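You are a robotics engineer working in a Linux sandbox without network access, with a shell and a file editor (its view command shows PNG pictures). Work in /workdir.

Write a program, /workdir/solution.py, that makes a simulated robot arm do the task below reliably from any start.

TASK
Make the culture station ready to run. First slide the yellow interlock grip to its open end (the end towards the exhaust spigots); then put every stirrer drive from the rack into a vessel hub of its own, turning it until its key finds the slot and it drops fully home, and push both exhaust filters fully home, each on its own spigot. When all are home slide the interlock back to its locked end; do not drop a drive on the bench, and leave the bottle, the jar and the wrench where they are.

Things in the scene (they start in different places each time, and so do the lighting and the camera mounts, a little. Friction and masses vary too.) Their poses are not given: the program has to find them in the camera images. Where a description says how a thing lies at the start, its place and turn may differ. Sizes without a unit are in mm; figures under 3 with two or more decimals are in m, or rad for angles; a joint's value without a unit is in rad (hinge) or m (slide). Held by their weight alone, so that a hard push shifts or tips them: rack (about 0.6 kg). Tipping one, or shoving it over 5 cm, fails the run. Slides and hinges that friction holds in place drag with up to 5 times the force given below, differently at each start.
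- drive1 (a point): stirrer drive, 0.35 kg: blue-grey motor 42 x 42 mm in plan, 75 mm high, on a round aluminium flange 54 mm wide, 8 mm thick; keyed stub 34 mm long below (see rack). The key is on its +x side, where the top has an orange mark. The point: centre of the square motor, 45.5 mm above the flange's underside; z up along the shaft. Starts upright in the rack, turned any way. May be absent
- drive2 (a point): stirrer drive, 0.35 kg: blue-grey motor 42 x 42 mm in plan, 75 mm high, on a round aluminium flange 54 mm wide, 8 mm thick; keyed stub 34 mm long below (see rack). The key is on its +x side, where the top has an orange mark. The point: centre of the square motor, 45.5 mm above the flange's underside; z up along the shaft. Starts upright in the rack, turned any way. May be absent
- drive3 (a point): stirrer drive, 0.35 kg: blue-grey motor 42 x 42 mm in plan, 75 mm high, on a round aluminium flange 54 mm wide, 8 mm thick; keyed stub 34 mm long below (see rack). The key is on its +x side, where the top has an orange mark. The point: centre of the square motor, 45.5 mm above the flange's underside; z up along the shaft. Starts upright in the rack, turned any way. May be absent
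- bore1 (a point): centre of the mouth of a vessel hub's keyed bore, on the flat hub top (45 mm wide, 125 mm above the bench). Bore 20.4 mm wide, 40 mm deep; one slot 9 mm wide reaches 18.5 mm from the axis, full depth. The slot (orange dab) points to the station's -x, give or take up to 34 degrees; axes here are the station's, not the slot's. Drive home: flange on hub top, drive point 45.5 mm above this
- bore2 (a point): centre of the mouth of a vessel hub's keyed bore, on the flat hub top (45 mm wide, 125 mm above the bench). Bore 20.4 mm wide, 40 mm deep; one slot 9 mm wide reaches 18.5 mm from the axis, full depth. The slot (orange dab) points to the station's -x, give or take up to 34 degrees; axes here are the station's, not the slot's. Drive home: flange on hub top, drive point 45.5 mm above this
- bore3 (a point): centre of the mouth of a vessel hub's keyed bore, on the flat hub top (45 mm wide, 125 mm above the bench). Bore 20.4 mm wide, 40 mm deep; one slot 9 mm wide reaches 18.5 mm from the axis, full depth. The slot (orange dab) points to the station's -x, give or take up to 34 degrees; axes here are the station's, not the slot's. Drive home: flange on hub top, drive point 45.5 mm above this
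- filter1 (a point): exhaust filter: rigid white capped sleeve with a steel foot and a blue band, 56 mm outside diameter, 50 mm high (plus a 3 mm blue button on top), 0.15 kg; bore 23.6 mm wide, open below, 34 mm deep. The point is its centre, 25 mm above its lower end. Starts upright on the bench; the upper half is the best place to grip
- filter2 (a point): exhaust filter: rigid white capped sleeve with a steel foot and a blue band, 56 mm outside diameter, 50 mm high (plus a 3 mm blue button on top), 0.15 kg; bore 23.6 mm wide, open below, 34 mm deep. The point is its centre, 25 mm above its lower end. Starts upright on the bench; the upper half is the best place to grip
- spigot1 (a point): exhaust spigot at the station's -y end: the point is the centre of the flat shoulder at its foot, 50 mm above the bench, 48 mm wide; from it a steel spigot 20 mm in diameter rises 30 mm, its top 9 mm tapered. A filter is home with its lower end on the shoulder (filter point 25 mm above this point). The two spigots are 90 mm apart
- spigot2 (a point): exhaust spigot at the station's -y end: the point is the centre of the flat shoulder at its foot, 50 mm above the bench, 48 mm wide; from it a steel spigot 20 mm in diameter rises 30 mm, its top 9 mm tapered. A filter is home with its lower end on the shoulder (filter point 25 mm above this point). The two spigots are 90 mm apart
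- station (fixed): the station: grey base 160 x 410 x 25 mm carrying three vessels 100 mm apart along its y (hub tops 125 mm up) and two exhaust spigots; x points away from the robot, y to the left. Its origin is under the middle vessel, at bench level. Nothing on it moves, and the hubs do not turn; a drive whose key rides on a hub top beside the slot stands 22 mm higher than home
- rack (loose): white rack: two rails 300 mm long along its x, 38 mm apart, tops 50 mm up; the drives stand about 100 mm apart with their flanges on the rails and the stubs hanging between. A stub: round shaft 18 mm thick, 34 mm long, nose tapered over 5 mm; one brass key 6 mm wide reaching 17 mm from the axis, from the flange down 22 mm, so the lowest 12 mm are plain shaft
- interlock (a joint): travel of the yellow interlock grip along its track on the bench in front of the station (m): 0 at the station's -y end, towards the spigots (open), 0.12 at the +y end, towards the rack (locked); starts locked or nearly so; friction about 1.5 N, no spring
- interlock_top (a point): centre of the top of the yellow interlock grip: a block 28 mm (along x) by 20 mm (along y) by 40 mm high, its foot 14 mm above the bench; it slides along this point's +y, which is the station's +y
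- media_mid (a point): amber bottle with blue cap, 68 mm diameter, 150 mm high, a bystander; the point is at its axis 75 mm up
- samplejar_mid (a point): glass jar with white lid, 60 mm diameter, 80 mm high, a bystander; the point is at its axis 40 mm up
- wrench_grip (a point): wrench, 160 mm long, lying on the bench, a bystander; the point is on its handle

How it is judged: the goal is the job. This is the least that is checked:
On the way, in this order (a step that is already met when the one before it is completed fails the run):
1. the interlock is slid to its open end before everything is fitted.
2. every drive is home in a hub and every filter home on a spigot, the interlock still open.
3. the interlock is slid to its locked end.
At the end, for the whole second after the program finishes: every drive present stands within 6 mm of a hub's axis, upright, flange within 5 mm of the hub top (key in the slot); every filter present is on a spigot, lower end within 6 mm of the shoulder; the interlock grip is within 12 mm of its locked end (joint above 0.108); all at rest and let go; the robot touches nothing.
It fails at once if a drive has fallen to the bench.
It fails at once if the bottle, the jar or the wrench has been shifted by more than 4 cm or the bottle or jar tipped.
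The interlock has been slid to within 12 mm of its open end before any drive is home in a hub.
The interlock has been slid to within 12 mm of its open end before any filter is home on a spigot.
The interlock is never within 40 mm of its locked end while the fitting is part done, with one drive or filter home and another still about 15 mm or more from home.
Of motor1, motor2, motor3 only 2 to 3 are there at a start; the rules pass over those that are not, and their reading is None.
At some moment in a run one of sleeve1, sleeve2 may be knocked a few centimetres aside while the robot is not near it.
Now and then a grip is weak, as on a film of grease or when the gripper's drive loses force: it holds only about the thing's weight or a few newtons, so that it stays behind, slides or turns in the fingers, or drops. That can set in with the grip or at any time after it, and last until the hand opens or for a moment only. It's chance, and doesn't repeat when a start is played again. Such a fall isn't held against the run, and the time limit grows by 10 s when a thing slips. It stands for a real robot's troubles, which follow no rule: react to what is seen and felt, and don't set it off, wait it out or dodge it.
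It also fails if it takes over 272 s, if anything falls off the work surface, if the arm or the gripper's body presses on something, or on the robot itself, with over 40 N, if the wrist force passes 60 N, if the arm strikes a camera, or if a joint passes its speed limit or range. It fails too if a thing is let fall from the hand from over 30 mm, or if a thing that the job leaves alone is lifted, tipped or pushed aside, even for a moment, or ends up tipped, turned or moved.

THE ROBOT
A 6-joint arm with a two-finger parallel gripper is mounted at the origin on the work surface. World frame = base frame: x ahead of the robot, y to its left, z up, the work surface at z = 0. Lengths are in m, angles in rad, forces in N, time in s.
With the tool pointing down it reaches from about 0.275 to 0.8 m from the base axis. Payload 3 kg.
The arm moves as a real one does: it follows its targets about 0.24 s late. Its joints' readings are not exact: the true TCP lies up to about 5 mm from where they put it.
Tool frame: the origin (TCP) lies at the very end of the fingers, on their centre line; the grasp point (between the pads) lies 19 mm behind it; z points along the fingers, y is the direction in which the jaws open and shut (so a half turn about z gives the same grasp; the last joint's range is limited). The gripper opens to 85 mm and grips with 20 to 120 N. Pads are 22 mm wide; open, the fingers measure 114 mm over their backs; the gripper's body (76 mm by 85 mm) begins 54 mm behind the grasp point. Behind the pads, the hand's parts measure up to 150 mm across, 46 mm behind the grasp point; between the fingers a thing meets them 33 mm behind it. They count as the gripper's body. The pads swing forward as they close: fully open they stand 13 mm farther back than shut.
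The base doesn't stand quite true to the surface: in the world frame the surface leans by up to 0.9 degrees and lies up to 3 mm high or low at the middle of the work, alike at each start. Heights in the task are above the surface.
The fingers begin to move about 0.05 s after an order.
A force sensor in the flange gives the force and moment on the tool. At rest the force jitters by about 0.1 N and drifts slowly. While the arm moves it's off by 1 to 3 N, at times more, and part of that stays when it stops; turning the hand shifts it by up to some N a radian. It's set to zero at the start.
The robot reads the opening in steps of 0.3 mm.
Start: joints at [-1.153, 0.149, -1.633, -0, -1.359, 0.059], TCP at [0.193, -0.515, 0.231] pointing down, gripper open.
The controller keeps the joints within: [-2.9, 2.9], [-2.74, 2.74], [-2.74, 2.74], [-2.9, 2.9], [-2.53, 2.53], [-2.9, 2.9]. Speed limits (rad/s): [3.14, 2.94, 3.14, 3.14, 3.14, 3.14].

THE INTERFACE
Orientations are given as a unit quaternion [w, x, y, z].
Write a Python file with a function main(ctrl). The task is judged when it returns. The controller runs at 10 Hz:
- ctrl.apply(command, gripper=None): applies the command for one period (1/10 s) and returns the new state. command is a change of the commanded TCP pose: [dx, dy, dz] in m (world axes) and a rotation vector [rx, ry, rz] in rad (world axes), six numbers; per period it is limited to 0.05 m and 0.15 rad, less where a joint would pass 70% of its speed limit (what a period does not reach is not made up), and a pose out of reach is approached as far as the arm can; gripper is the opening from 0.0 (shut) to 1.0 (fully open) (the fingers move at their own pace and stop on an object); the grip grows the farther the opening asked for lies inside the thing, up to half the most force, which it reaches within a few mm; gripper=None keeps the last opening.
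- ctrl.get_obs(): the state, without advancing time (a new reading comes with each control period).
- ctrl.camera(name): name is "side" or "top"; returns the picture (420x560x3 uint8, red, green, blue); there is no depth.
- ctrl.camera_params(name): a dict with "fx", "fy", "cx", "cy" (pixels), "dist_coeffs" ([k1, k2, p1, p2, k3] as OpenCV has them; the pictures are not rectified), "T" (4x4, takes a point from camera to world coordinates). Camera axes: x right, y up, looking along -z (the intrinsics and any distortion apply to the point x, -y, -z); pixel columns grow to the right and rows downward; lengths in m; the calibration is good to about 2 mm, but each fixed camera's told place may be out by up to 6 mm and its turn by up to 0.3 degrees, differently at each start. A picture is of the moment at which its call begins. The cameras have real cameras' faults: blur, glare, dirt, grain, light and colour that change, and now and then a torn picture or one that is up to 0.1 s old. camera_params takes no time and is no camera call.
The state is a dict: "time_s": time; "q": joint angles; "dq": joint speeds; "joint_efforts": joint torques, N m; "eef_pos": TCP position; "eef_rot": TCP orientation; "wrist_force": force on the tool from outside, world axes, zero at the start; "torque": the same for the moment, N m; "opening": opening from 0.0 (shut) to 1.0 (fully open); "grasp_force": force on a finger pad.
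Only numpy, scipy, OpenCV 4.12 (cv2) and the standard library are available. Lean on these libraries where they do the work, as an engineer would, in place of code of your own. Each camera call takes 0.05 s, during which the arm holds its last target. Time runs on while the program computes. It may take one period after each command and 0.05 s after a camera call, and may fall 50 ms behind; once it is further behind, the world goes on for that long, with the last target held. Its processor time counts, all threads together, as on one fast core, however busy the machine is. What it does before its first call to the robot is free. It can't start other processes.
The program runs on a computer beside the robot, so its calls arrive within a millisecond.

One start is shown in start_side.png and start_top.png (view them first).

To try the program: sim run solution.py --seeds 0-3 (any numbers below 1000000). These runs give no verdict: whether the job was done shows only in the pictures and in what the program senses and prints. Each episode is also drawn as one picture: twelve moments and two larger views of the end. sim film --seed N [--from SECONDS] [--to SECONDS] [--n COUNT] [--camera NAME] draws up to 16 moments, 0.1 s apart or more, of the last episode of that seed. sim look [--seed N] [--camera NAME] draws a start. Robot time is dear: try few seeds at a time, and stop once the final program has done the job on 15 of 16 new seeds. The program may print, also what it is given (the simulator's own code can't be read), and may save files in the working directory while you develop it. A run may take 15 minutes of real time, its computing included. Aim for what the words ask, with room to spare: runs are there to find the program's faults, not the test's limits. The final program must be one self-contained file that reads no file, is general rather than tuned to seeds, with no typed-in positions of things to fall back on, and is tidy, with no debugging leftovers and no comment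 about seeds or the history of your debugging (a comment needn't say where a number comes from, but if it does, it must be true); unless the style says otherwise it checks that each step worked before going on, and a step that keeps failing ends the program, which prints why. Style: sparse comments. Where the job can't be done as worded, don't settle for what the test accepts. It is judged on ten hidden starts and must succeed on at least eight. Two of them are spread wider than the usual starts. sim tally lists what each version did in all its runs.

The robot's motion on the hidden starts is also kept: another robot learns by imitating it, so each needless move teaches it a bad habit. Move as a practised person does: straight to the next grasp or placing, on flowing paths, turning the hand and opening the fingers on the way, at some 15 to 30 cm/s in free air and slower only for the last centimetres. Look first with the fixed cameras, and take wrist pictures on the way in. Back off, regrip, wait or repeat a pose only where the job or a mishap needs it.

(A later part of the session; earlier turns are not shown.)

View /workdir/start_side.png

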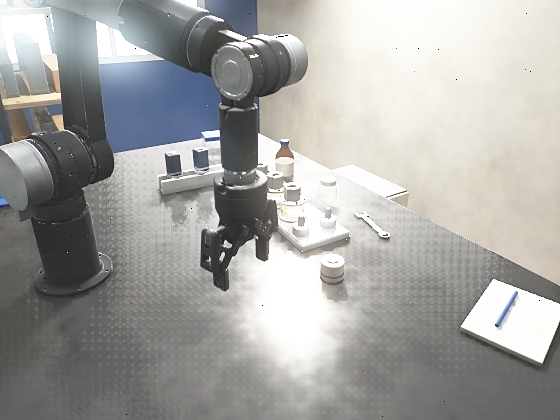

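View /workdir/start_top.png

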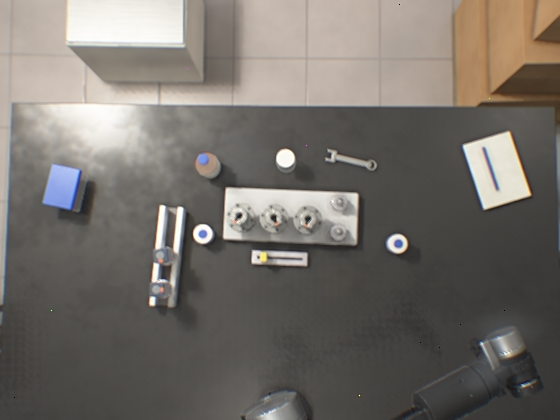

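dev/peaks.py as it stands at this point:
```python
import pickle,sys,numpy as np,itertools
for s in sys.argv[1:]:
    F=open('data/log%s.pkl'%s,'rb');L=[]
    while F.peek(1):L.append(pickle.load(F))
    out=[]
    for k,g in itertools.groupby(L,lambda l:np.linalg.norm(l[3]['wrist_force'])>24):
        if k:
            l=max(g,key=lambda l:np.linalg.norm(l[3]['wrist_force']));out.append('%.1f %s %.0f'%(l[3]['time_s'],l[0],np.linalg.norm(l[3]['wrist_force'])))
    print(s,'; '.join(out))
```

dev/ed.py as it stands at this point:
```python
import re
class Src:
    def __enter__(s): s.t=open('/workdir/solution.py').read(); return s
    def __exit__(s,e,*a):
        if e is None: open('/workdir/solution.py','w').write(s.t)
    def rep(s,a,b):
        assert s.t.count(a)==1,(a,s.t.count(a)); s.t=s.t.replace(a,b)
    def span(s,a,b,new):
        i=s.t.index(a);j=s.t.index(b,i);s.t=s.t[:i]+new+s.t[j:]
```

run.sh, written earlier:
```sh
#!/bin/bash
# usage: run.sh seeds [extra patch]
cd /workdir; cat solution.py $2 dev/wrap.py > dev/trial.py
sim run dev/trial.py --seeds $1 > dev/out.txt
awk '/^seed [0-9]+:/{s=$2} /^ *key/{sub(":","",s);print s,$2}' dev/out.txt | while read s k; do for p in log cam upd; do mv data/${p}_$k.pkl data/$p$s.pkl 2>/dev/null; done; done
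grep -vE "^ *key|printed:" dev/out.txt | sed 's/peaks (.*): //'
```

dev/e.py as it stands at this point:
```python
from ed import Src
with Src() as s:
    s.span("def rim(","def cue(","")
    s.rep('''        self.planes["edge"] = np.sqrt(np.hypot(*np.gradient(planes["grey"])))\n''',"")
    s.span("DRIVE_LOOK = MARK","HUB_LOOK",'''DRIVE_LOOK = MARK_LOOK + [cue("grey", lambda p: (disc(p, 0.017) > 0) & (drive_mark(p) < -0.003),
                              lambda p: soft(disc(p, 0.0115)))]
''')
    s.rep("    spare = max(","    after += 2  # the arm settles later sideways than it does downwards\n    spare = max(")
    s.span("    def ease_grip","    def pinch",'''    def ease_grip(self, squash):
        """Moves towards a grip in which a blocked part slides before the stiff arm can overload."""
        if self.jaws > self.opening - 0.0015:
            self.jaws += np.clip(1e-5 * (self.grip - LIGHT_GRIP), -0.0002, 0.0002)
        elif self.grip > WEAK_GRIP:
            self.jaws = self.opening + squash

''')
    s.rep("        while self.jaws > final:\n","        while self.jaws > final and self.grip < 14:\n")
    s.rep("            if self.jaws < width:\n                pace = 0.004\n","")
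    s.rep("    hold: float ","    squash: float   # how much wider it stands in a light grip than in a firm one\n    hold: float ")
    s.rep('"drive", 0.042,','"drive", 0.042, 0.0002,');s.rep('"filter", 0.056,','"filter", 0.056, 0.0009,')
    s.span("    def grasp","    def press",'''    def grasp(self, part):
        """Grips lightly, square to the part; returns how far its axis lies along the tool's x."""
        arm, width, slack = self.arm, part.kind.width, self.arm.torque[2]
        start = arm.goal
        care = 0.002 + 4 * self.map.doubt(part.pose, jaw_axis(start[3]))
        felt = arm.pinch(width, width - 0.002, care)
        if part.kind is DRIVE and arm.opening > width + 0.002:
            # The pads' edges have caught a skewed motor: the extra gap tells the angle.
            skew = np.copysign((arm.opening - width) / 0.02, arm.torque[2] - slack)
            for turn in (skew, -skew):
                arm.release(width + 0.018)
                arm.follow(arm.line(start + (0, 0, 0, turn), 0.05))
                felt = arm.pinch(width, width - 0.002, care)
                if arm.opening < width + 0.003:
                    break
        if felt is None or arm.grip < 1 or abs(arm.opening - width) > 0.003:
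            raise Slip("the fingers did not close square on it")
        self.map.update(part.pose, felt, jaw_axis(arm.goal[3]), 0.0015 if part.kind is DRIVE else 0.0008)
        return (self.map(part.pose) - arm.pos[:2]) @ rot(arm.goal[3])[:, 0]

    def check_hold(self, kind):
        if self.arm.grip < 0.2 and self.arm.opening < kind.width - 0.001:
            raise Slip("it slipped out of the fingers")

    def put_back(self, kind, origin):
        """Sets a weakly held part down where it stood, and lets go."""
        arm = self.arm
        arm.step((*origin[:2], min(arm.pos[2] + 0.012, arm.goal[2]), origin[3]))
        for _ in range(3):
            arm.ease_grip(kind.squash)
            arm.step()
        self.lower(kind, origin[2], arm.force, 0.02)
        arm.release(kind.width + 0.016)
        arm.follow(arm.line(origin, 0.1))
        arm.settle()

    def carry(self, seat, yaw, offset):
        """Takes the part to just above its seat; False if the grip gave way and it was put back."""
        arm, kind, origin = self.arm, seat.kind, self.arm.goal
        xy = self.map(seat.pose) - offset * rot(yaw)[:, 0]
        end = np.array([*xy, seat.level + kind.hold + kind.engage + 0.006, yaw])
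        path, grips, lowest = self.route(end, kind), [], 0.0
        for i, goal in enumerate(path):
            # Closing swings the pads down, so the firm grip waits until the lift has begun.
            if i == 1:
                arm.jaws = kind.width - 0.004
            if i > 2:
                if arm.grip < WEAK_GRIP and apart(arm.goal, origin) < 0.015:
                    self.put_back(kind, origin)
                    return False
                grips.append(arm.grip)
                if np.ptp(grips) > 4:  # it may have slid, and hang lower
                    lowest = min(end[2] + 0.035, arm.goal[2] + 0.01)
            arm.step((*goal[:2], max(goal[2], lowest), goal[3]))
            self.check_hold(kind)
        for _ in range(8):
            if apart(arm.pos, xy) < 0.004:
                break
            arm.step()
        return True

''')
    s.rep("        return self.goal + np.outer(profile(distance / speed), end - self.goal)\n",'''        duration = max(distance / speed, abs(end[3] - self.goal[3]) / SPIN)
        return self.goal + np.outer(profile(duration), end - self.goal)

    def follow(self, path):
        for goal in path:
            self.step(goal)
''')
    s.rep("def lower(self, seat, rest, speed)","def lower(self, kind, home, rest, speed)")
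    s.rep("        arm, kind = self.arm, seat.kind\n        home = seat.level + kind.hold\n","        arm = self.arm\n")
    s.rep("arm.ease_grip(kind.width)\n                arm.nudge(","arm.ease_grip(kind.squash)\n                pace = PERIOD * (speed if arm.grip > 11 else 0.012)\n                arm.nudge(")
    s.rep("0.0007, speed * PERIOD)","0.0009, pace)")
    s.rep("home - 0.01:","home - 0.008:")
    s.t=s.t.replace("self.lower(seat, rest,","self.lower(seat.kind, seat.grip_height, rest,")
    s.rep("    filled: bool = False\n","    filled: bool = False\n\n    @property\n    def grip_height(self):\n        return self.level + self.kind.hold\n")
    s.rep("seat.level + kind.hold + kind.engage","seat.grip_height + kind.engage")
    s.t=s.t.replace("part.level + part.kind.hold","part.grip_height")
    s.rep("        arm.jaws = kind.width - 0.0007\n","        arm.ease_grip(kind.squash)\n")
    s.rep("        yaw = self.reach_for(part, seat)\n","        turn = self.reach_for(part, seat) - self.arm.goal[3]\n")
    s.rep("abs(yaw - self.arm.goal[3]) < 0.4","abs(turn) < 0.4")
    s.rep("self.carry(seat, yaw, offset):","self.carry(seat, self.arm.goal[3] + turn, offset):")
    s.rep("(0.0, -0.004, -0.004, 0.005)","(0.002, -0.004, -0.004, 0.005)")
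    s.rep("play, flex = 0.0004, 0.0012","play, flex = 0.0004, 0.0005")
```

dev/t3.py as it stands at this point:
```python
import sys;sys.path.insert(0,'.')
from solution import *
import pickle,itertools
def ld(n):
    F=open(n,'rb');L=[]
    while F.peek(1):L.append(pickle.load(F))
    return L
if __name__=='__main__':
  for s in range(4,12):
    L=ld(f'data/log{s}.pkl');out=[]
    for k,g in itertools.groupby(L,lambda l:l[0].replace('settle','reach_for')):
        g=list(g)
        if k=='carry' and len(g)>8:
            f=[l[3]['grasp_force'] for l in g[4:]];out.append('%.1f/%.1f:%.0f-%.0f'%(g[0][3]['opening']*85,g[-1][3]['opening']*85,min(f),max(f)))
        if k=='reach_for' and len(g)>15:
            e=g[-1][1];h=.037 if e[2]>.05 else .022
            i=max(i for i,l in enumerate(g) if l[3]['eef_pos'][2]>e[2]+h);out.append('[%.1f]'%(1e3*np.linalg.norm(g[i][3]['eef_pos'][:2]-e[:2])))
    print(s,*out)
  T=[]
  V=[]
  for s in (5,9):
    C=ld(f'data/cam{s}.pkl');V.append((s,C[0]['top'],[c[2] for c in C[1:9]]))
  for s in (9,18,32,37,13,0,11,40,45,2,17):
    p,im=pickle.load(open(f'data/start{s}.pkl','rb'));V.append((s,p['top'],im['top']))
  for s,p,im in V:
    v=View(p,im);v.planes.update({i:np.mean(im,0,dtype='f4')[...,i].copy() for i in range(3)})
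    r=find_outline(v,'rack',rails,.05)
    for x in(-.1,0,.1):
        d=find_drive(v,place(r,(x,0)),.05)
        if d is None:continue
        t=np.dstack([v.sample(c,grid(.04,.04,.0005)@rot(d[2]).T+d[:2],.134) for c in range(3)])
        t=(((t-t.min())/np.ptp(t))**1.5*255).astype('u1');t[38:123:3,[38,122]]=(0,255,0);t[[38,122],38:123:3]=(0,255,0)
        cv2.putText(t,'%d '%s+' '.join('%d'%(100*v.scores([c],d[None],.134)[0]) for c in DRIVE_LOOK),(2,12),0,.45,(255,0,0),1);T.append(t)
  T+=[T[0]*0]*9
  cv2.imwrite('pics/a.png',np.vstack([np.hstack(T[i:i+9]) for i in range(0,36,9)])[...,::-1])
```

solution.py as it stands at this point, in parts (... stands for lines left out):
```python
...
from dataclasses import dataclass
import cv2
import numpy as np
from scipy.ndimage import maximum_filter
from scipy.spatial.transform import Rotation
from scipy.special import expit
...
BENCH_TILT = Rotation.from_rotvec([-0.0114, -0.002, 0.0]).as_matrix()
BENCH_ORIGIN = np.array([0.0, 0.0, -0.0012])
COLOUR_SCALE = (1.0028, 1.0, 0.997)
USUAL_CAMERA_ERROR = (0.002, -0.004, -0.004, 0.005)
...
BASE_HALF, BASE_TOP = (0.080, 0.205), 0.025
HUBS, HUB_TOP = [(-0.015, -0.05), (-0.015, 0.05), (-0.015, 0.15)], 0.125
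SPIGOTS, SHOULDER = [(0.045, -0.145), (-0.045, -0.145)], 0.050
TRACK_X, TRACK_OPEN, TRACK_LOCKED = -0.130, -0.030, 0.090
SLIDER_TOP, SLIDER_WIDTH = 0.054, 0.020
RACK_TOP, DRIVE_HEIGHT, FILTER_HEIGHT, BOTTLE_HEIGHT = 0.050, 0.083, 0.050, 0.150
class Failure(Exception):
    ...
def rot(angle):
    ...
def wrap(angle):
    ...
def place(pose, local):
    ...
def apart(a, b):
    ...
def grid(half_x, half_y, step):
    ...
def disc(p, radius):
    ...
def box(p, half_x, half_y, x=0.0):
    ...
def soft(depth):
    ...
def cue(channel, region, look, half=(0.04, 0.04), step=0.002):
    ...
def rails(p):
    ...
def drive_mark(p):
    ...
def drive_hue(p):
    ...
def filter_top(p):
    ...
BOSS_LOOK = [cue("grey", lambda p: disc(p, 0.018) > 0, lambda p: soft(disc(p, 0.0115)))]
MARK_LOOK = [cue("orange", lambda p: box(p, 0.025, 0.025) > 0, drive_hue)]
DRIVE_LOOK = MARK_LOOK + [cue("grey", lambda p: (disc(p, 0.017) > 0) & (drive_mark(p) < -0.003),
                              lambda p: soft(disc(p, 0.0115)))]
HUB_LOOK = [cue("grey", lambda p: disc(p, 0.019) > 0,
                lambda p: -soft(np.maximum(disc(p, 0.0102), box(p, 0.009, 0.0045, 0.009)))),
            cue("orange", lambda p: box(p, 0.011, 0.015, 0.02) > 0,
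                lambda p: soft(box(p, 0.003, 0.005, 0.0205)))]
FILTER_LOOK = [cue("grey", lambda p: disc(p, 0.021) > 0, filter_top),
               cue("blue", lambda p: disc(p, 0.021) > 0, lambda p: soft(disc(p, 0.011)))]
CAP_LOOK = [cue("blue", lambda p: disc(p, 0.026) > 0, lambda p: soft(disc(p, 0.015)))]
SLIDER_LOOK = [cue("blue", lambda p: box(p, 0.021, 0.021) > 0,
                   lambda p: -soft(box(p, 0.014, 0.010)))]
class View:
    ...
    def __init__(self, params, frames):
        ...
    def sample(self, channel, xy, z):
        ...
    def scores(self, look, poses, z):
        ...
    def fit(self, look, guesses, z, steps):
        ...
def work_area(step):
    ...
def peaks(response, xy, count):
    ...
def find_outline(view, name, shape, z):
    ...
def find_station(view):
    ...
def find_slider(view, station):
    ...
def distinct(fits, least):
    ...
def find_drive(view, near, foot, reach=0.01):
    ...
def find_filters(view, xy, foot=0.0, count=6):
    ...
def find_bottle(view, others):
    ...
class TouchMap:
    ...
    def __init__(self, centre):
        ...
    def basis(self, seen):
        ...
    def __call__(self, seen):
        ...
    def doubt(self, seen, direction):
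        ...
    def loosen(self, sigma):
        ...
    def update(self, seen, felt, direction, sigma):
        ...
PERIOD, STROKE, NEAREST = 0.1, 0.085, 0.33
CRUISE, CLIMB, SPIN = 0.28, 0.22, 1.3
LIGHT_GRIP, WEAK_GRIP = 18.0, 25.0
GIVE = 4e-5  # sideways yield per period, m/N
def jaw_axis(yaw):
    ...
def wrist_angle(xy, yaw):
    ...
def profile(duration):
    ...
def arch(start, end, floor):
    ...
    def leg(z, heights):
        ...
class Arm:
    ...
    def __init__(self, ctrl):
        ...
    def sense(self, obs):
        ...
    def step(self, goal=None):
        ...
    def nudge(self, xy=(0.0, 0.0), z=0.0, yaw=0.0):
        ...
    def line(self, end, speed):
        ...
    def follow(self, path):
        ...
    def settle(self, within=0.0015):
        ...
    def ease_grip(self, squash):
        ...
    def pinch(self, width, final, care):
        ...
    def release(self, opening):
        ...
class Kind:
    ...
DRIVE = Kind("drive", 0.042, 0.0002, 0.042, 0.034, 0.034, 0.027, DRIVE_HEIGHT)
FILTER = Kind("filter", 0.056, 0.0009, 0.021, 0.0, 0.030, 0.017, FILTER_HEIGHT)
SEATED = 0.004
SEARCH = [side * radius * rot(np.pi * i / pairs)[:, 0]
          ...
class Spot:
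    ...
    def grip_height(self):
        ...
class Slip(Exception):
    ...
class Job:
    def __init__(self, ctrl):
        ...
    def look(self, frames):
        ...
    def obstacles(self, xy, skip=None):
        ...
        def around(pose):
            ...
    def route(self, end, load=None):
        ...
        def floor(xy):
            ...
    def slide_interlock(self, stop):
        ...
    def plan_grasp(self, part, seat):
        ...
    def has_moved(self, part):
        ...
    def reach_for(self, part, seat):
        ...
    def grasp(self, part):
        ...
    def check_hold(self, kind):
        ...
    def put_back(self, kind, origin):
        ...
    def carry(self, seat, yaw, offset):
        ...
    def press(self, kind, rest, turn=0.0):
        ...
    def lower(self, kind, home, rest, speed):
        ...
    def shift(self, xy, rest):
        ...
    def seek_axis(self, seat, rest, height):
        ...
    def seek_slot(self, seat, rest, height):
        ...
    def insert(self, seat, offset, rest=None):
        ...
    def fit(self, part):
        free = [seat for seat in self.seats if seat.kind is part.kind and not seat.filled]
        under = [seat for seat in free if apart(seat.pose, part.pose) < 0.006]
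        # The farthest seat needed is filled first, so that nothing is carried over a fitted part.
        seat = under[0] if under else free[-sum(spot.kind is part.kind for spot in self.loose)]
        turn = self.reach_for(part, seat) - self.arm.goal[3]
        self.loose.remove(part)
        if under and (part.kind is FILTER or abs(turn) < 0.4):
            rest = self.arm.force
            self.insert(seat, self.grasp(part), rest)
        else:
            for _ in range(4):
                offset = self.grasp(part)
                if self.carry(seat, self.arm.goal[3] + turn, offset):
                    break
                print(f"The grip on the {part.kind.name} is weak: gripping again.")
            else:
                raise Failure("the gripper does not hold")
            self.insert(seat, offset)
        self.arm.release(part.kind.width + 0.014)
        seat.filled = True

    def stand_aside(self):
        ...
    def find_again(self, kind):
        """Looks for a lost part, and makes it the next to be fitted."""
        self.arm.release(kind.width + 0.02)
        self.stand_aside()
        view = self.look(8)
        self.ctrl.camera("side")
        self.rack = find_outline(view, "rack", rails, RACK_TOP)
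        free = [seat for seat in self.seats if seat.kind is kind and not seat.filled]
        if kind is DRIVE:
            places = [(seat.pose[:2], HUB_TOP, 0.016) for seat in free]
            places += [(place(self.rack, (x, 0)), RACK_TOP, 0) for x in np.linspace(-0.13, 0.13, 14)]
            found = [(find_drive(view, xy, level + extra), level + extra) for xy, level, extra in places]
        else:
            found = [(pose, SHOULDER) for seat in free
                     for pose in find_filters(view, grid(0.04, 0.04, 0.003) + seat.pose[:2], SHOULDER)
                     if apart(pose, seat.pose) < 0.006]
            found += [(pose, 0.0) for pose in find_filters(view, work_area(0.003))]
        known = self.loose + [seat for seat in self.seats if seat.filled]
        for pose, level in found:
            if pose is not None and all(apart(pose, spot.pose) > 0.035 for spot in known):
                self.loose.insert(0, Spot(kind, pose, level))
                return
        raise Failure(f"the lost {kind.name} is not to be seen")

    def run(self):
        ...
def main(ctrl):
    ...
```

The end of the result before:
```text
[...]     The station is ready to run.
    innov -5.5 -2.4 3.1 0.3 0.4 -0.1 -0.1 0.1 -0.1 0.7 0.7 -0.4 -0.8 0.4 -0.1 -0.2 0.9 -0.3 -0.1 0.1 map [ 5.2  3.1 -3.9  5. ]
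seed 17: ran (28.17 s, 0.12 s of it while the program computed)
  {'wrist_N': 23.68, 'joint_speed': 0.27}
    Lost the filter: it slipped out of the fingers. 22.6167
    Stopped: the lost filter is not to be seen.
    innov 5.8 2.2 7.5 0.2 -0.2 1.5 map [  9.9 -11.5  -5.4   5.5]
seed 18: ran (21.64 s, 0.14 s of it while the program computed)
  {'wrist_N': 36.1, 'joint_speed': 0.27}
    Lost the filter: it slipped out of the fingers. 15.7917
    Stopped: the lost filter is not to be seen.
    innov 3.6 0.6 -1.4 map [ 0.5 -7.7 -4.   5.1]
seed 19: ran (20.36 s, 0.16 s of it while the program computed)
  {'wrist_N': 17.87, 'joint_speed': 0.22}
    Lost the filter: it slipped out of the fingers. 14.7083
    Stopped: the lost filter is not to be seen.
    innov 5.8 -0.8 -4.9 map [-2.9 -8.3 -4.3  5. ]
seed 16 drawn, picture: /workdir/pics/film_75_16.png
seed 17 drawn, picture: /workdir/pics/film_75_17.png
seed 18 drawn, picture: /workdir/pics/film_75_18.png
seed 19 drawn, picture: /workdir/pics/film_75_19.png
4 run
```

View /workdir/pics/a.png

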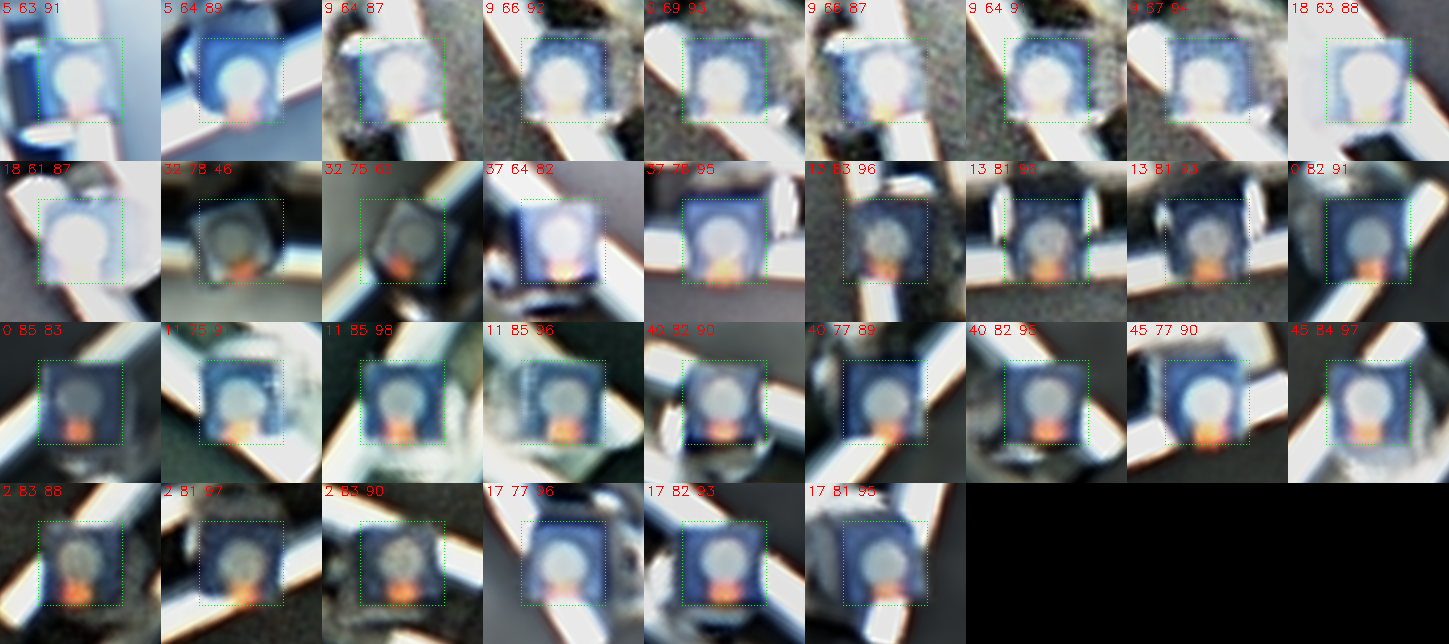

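```bash
cd /workdir; cat > dev/v3.py <<'E'
from t3 import *
T=[]
for s in sys.argv[1:]:
    C=ld(f'data/cam{s}.pkl');i=[k for k,c in enumerate(C) if k and c[1]=='side'][0]
    pickle.dump((C[0],[c[2] for c in C[1:9]],[c[2] for c in C[i-8:i]],C[i][2]),open(f'data/drop{s}.pkl','wb'))
    t=np.mean([c[2] for c in C[i-8:i]],0)[150:330,130:430];u=C[i][2][120:300,140:400]
    T.append(cv2.resize(np.hstack([t,u]),None,fx=1.75,fy=1.75,interpolation=cv2.INTER_CUBIC))
cv2.imwrite('pics/a.png',np.vstack([np.hstack(T[i:i+2]) for i in range(0,len(T),2)])[...,::-1].clip(0,255).astype('u1'))
E
python3 dev/v3.py 12 13 14 15 16 17 18 19; python3 dev/peaks.py 12 13 14 15 16 17 18 19
```

View /workdir/pics/a.png

```text
12 13.3 carry 30
13 
14 13.0 carry 30; 33.1 carry 28
15 13.0 carry 47
16 22.7 carry 35
17 21.4 carry 26
18 13.7 carry 40
19
```

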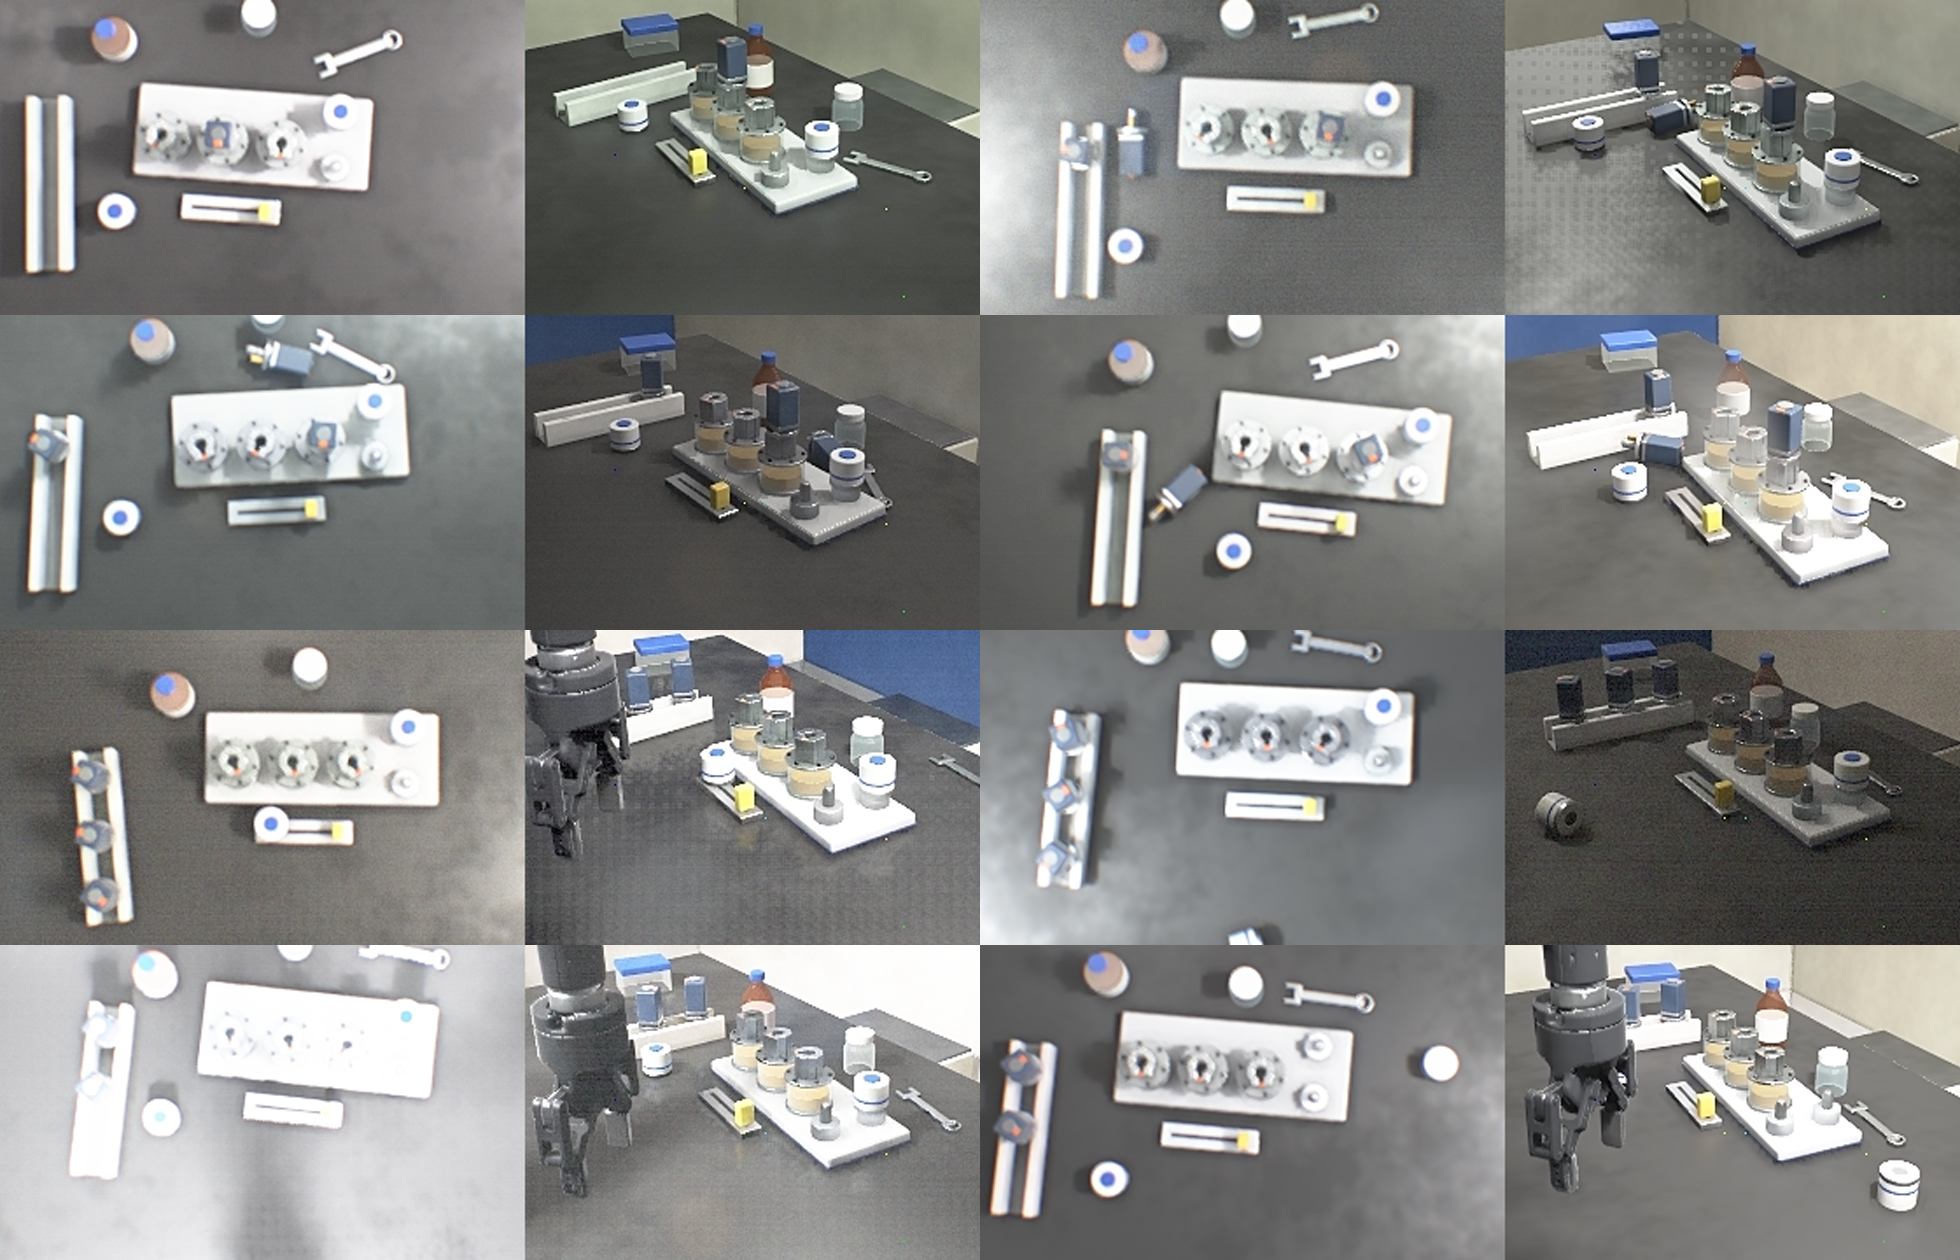

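```bash
cd /workdir; cat > dev/e.py <<'E'
from ed import Src
with Src() as s:
    s.rep("            if i == 1:\n","            if i == 3:\n");s.rep("            if i > 2:\n","            if i > 3:\n")
    s.rep("for seat in free]\n            places +=","for seat in free\n                      if view.fit(HUB_LOOK[:1], [seat.pose], HUB_TOP, (0.001, 0.001, 0))[1] < 0.75]\n            places +=")
E
python3 dev/e.py; time dev/run.sh 20-35; python3 dev/peaks.py $(seq 20 35)
cat > dev/ev.py <<'E'
from t3 import *
for s in sys.argv[1:]:
    L=ld(f'data/log{s}.pkl');out=[]
    for k,g in itertools.groupby(L,lambda l:l[0].replace('settle','reach_for')):
        g=list(g)
        if k=='carry' and len(g)>3:
            f=[l[3]['grasp_force'] for l in g[3:]];out.append('%.1f'%(g[3][3]['opening']*85))
            if np.ptp(f)>3 or min(f)<40:out.append('<%.1f: '%g[3][3]['time_s']+' '.join('%.0f'%x for x in f)+'>')
        if k=='reach_for' and len(g)>15:
            e=g[-1][1];h=.037 if e[2]>.05 else .022
            i=max([i for i,l in enumerate(g) if l[3]['eef_pos'][2]>e[2]+h]+[0]);out.append('[%.1f]'%(1e3*np.linalg.norm(g[i][3]['eef_pos'][:2]-e[:2])))
    print(s,*out)
E
python3 dev/ev.py $(seq 20 35)
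```

```text
seed 20: ran (61.79 s, 0.19 s of it while the program computed)
  {'wrist_N': 24.21, 'joint_speed': 0.55}
    The station is ready to run.
    innov -7.4 -0.5 0.5 0.3 0.1 0.7 0.1 -0.1 2.0 -0.5 -0.3 -0.5 0.1 -0.3 -0.9 1.0 -0.2 0.0 -0.0 map [ 3.2  3.  -6.6  5.2]
seed 21: ran (53.37 s, 0.17 s of it while the program computed)
  {'wrist_N': 18.2, 'joint_speed': 0.55}
    The station is ready to run.
    innov 7.8 1.4 6.4 0.5 -0.2 -0.1 0.2 0.0 -2.1 0.8 -0.3 1.4 0.9 -0.1 0.4 0.4 map [ -4.7 -12.1  -3.7   4. ]
seed 22: ran (61.66 s, 0.26 s of it while the program computed)
  {'wrist_N': 23.68, 'joint_speed': 0.5}
    The station is ready to run.
    innov -1.5 0.9 2.0 0.5 0.2 0.3 0.2 -0.2 -1.3 0.6 -0.3 -2.5 0.5 0.6 0.6 -0.8 0.2 -0.3 0.2 map [ 3.8 -3.2 -3.1  4.6]
seed 23: ran (52.55 s, 0.15 s of it while the program computed)
  {'wrist_N': 25.99, 'joint_speed': 0.52}
    The station is ready to run.
    innov -5.3 0.2 1.0 0.2 -0.1 -1.4 0.4 -0.2 -1.5 0.3 -0.3 -1.7 0.7 -0.3 0.2 0.3 map [ 2.3  0.7 -1.2  4.5]
seed 24: ran (60.35 s, 0.15 s of it while the program computed)
  {'wrist_N': 26.71, 'joint_speed': 0.47}
    The station is ready to run.
    innov 9.4 2.1 4.0 0.3 -0.1 3.5 0.3 -0.2 1.9 0.1 -0.5 0.2 0.8 -0.3 -1.9 0.6 0.3 -0.5 -0.8 map [  7.6 -14.6  -6.6   5.8]
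seed 25: ran (61.92 s, 0.12 s of it while the program computed)
  {'wrist_N': 19.95, 'joint_speed': 0.51}
    The station is ready to run.
    innov -1.3 -0.7 5.0 0.4 -0.1 3.0 0.3 0.0 1.1 0.8 -0.5 -1.6 0.8 0.1 0.9 0.6 -0.2 -0.2 -0.1 map [ 8.4 -2.3 -6.9  5.7]
seed 26: ran (60.86 s, 0.16 s of it while the program computed)
  {'wrist_N': 17.36, 'joint_speed': 0.53}
    The station is ready to run.
    innov 3.7 -2.4 -7.6 0.2 -0.1 -0.3 0.2 -0.3 1.3 0.2 -0.4 -0.4 1.0 -0.2 0.5 0.4 -0.1 0.5 0.5 map [ 9.3 -5.  -2.8  4.4]
seed 27: ran (49.57 s, 0.17 s of it while the program computed)
  {'wrist_N': 18.57, 'joint_speed': 0.38}
    The station is ready to run.
    innov -5.6 1.0 -1.4 -0.1 -0.2 -0.4 -0.7 -0.7 -3.1 -0.5 -1.0 0.5 -0.1 -0.6 -0.0 -0.3 map [-1.3  0.6 -2.5  5.7]
seed 28: ran (53.26 s, 0.16 s of it while the program computed)
  {'wrist_N': 20.54, 'joint_speed': 0.5}
    The station is ready to run.
    innov 5.5 -1.0 -2.6 0.2 0.2 -2.2 0.4 -0.1 -0.4 0.4 -0.2 0.9 0.8 -0.0 0.6 0.3 map [ 5.2 -9.  -6.7  4.2]
seed 29: ran (59.73 s, 0.13 s of it while the program computed)
  {'wrist_N': 19.58, 'joint_speed': 0.52}
    The station is ready to run.
    innov 1.4 0.4 -0.2 0.4 -0.3 2.8 0.3 -0.2 -1.0 0.4 -0.3 0.9 0.4 -0.2 2.1 0.7 -0.4 -1.1 -0.8 map [ 3.1 -5.7 -6.   6.7]
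seed 30: ran (52.95 s, 0.15 s of it while the program computed)
  {'wrist_N': 32.21, 'joint_speed': 0.47}
    The station is ready to run.
    innov -1.7 -0.7 4.0 0.2 0.2 1.3 0.5 -0.3 -0.7 0.6 -0.5 0.1 0.4 0.0 -0.2 -0.4 map [ 6.7 -1.9 -5.9  5.3]
seed 31: ran (53.27 s, 0.17 s of it while the program computed)
  {'wrist_N': 24.68, 'joint_speed': 0.53}
    The station is ready to run.
    innov 2.1 0.4 -9.3 0.4 0.1 -0.2 0.1 -0.1 1.2 0.2 -0.1 -0.5 1.0 -0.3 -0.1 0.0 map [-6.8 -6.3 -4.7  5.4]
seed 32: ran (89.25 s, 1.25 s of it while the program computed)
  {'wrist_N': 59.41, 'joint_speed': 0.42}
    Lost the drive: the fingers did not close square on it. 41.8167
    Lost the drive: the fingers did not close square on it. 49.8
    Lost the drive: the fingers did not close square on it. 57.425
    Lost the drive: the fingers did not close square on it. 65.0667
    Lost the drive: the fingers did not close square on it. 72.6583
    Lost the drive: the fingers did not close square on it. 80.2917
    Lost the drive: the fingers did not close square on it. 87.95
    Stopped: parts keep getting lost.
    innov 11.7 -0.2 2.3 0.2 -0.2 1.7 0.4 -0.2 1.5 -0.5 -0.3 map [  5.3 -15.   -6.5   4.9]
seed 33: ran (53.83 s, 0.13 s of it while the program computed)
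  {'wrist_N': 24.32, 'joint_speed': 0.48}
    The station is ready to run.
    innov -1.3 1.0 1.5 0.3 0.3 0.4 0.1 -0.2 -1.1 -0.1 -0.5 1.0 0.7 0.1 -0.2 0.1 map [ 3.7 -3.7 -4.   5.3]
seed 34: ran (59.44 s, 0.14 s of it while the program computed)
  {'wrist_N': 41.95, 'joint_speed': 0.49}
    The drive stopped 21 mm high: feeling for the slot.
    The station is ready to run.
    innov -7.3 -0.7 0.1 0.2 0.0 1.1 0.3 -0.1 -2.1 0.1 -0.6 1.3 1.0 -2.3 -0.2 0.4 map [ 2.2  3.3 -5.   4.1]
seed 35: ran (64.38 s, 0.18 s of it while the program computed)
  {'wrist_N': 25.32, 'joint_speed': 0.51}
    The grip on the filter is weak: gripping again.
    The station is ready to run.
    innov 1.5 0.3 1.1 0.1 0.1 -0.3 -0.8 0.3 -0.3 -2.2 0.4 -0.3 -0.7 0.3 -0.0 0.3 0.1 map [ 1.5 -6.1 -6.3  4.7]
seed 20 drawn, picture: /workdir/pics/film_91_20.png
seed 21 drawn, picture: /workdir/pics/film_91_21.png
seed 22 drawn, picture: /workdir/pics/film_91_22.png
seed 23 drawn, picture: /workdir/pics/film_91_23.png
seed 24 drawn, picture: /workdir/pics/film_91_24.png
seed 25 drawn, picture: /workdir/pics/film_91_25.png
seed 26 drawn, picture: /workdir/pics/film_91_26.png
seed 27 drawn, picture: /workdir/pics/film_91_27.png
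seed 28 drawn, picture: /workdir/pics/film_91_28.png
seed 29 drawn, picture: /workdir/pics/film_91_29.png
seed 30 drawn, picture: /workdir/pics/film_91_30.png
seed 31 drawn, picture: /workdir/pics/film_91_31.png
seed 32 drawn, picture: /workdir/pics/film_91_32.png
seed 33 drawn, picture: /workdir/pics/film_91_33.png
seed 34 drawn, picture: /workdir/pics/film_91_34.png
seed 35 drawn, picture: /workdir/pics/film_91_35.png
16 run
20 30.9 carry 25
21 
22 21.7 carry 24
23 21.6 carry 27
24 48.5 carry 27
25 
26 
27 
28 
29 
30 21.4 pinch 35
31 7.1 slide_interlock 24
32 39.0 reach_for 55
33 13.1 carry 25
34 21.8 carry 27; 27.4 press 42; 31.9 carry 29
35 12.5 carry 27
20 [3.6] 54.1 [4.7] 54.1 [3.2] 41.4 <31.1: 63 63 73 73 65 59 59 59 59 59 59 59 59 59 59 59 59 59 59 59 59 59 59 59 59 59 59 59 59> [4.9] 41.1 [3.5] 41.1
21 [3.5] 54.1 [5.3] 54.1 [3.8] 41.1 [3.9] 41.1
22 [3.4] 54.1 [5.5] 54.1 [3.4] 41.1 [3.4] 41.1 [3.5] 41.1
23 [4.2] 54.1 [4.7] 54.1 [3.0] 41.4 [5.6] 41.1
24 [3.7] 54.1 [5.1] 54.1 [3.4] 41.6 [4.5] 41.1 [3.1] 42.1
25 [4.8] 54.1 [5.0] 54.1 [3.2] 41.1 [3.7] 41.1 [4.3] 41.1
26 [4.1] 54.1 [5.3] 54.1 [2.9] 41.1 [6.3] 41.1 [3.4] 41.1
27 [3.9] 54.1 [4.6] 54.1 [2.9] 41.1 [2.9] 41.1
28 [4.9] 54.1 [4.6] 54.1 <21.9: 63 63 63 19 18 18 18 18 18 18 18 18 18 18 18 18 18 18 18 18 18 18> [2.8] 41.4 [2.7] 41.4
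29 [2.2] 54.1 [4.9] 54.1 [3.1] 41.4 [2.4] 41.4 [4.4] 41.6
30 [3.3] 54.1 [4.9] 54.1 [3.3] 41.1 [3.6] 41.1
31 [2.8] 54.1 [4.9] 54.1 <20.8: 63 63 63 63 54 50 50 50 50 50 50 50 50 50 50 50 50 50 50 50 50 50 50 50> [3.4] 41.1 [6.0] 41.4
32 [3.1] 54.1 [4.5] 54.1 [3.0] 41.9 [2.8] [6.2] [4.1] [4.1] [4.1] [4.0] [4.1]
33 [4.1] 54.1 <13.4: 58 42 35 35 35 35 35 35 35 35 35 35 35 35 35 35 35 35> [5.7] 54.1 [2.9] 41.4 [4.0] 42.1 <40.8: 59 59 34 68 68 68 68 68 68 68 68 68 68 68 68 68 68 68 68 68 68 68 68>
34 [4.4] 54.1 [5.0] 54.1 <22.1: 63 63 63 63 63 63 63 63 63 63 63 63 63 63 15 65 63 63 63 63 63> [3.3] 42.6 [2.7] 42.4
35 [4.1] 55.6 <12.8: 4> 54.1 [3.1] 54.1 [3.1] 41.1 [5.4] 41.6

real	11m19.384s
user	0m0.233s
sys	0m0.104s
```

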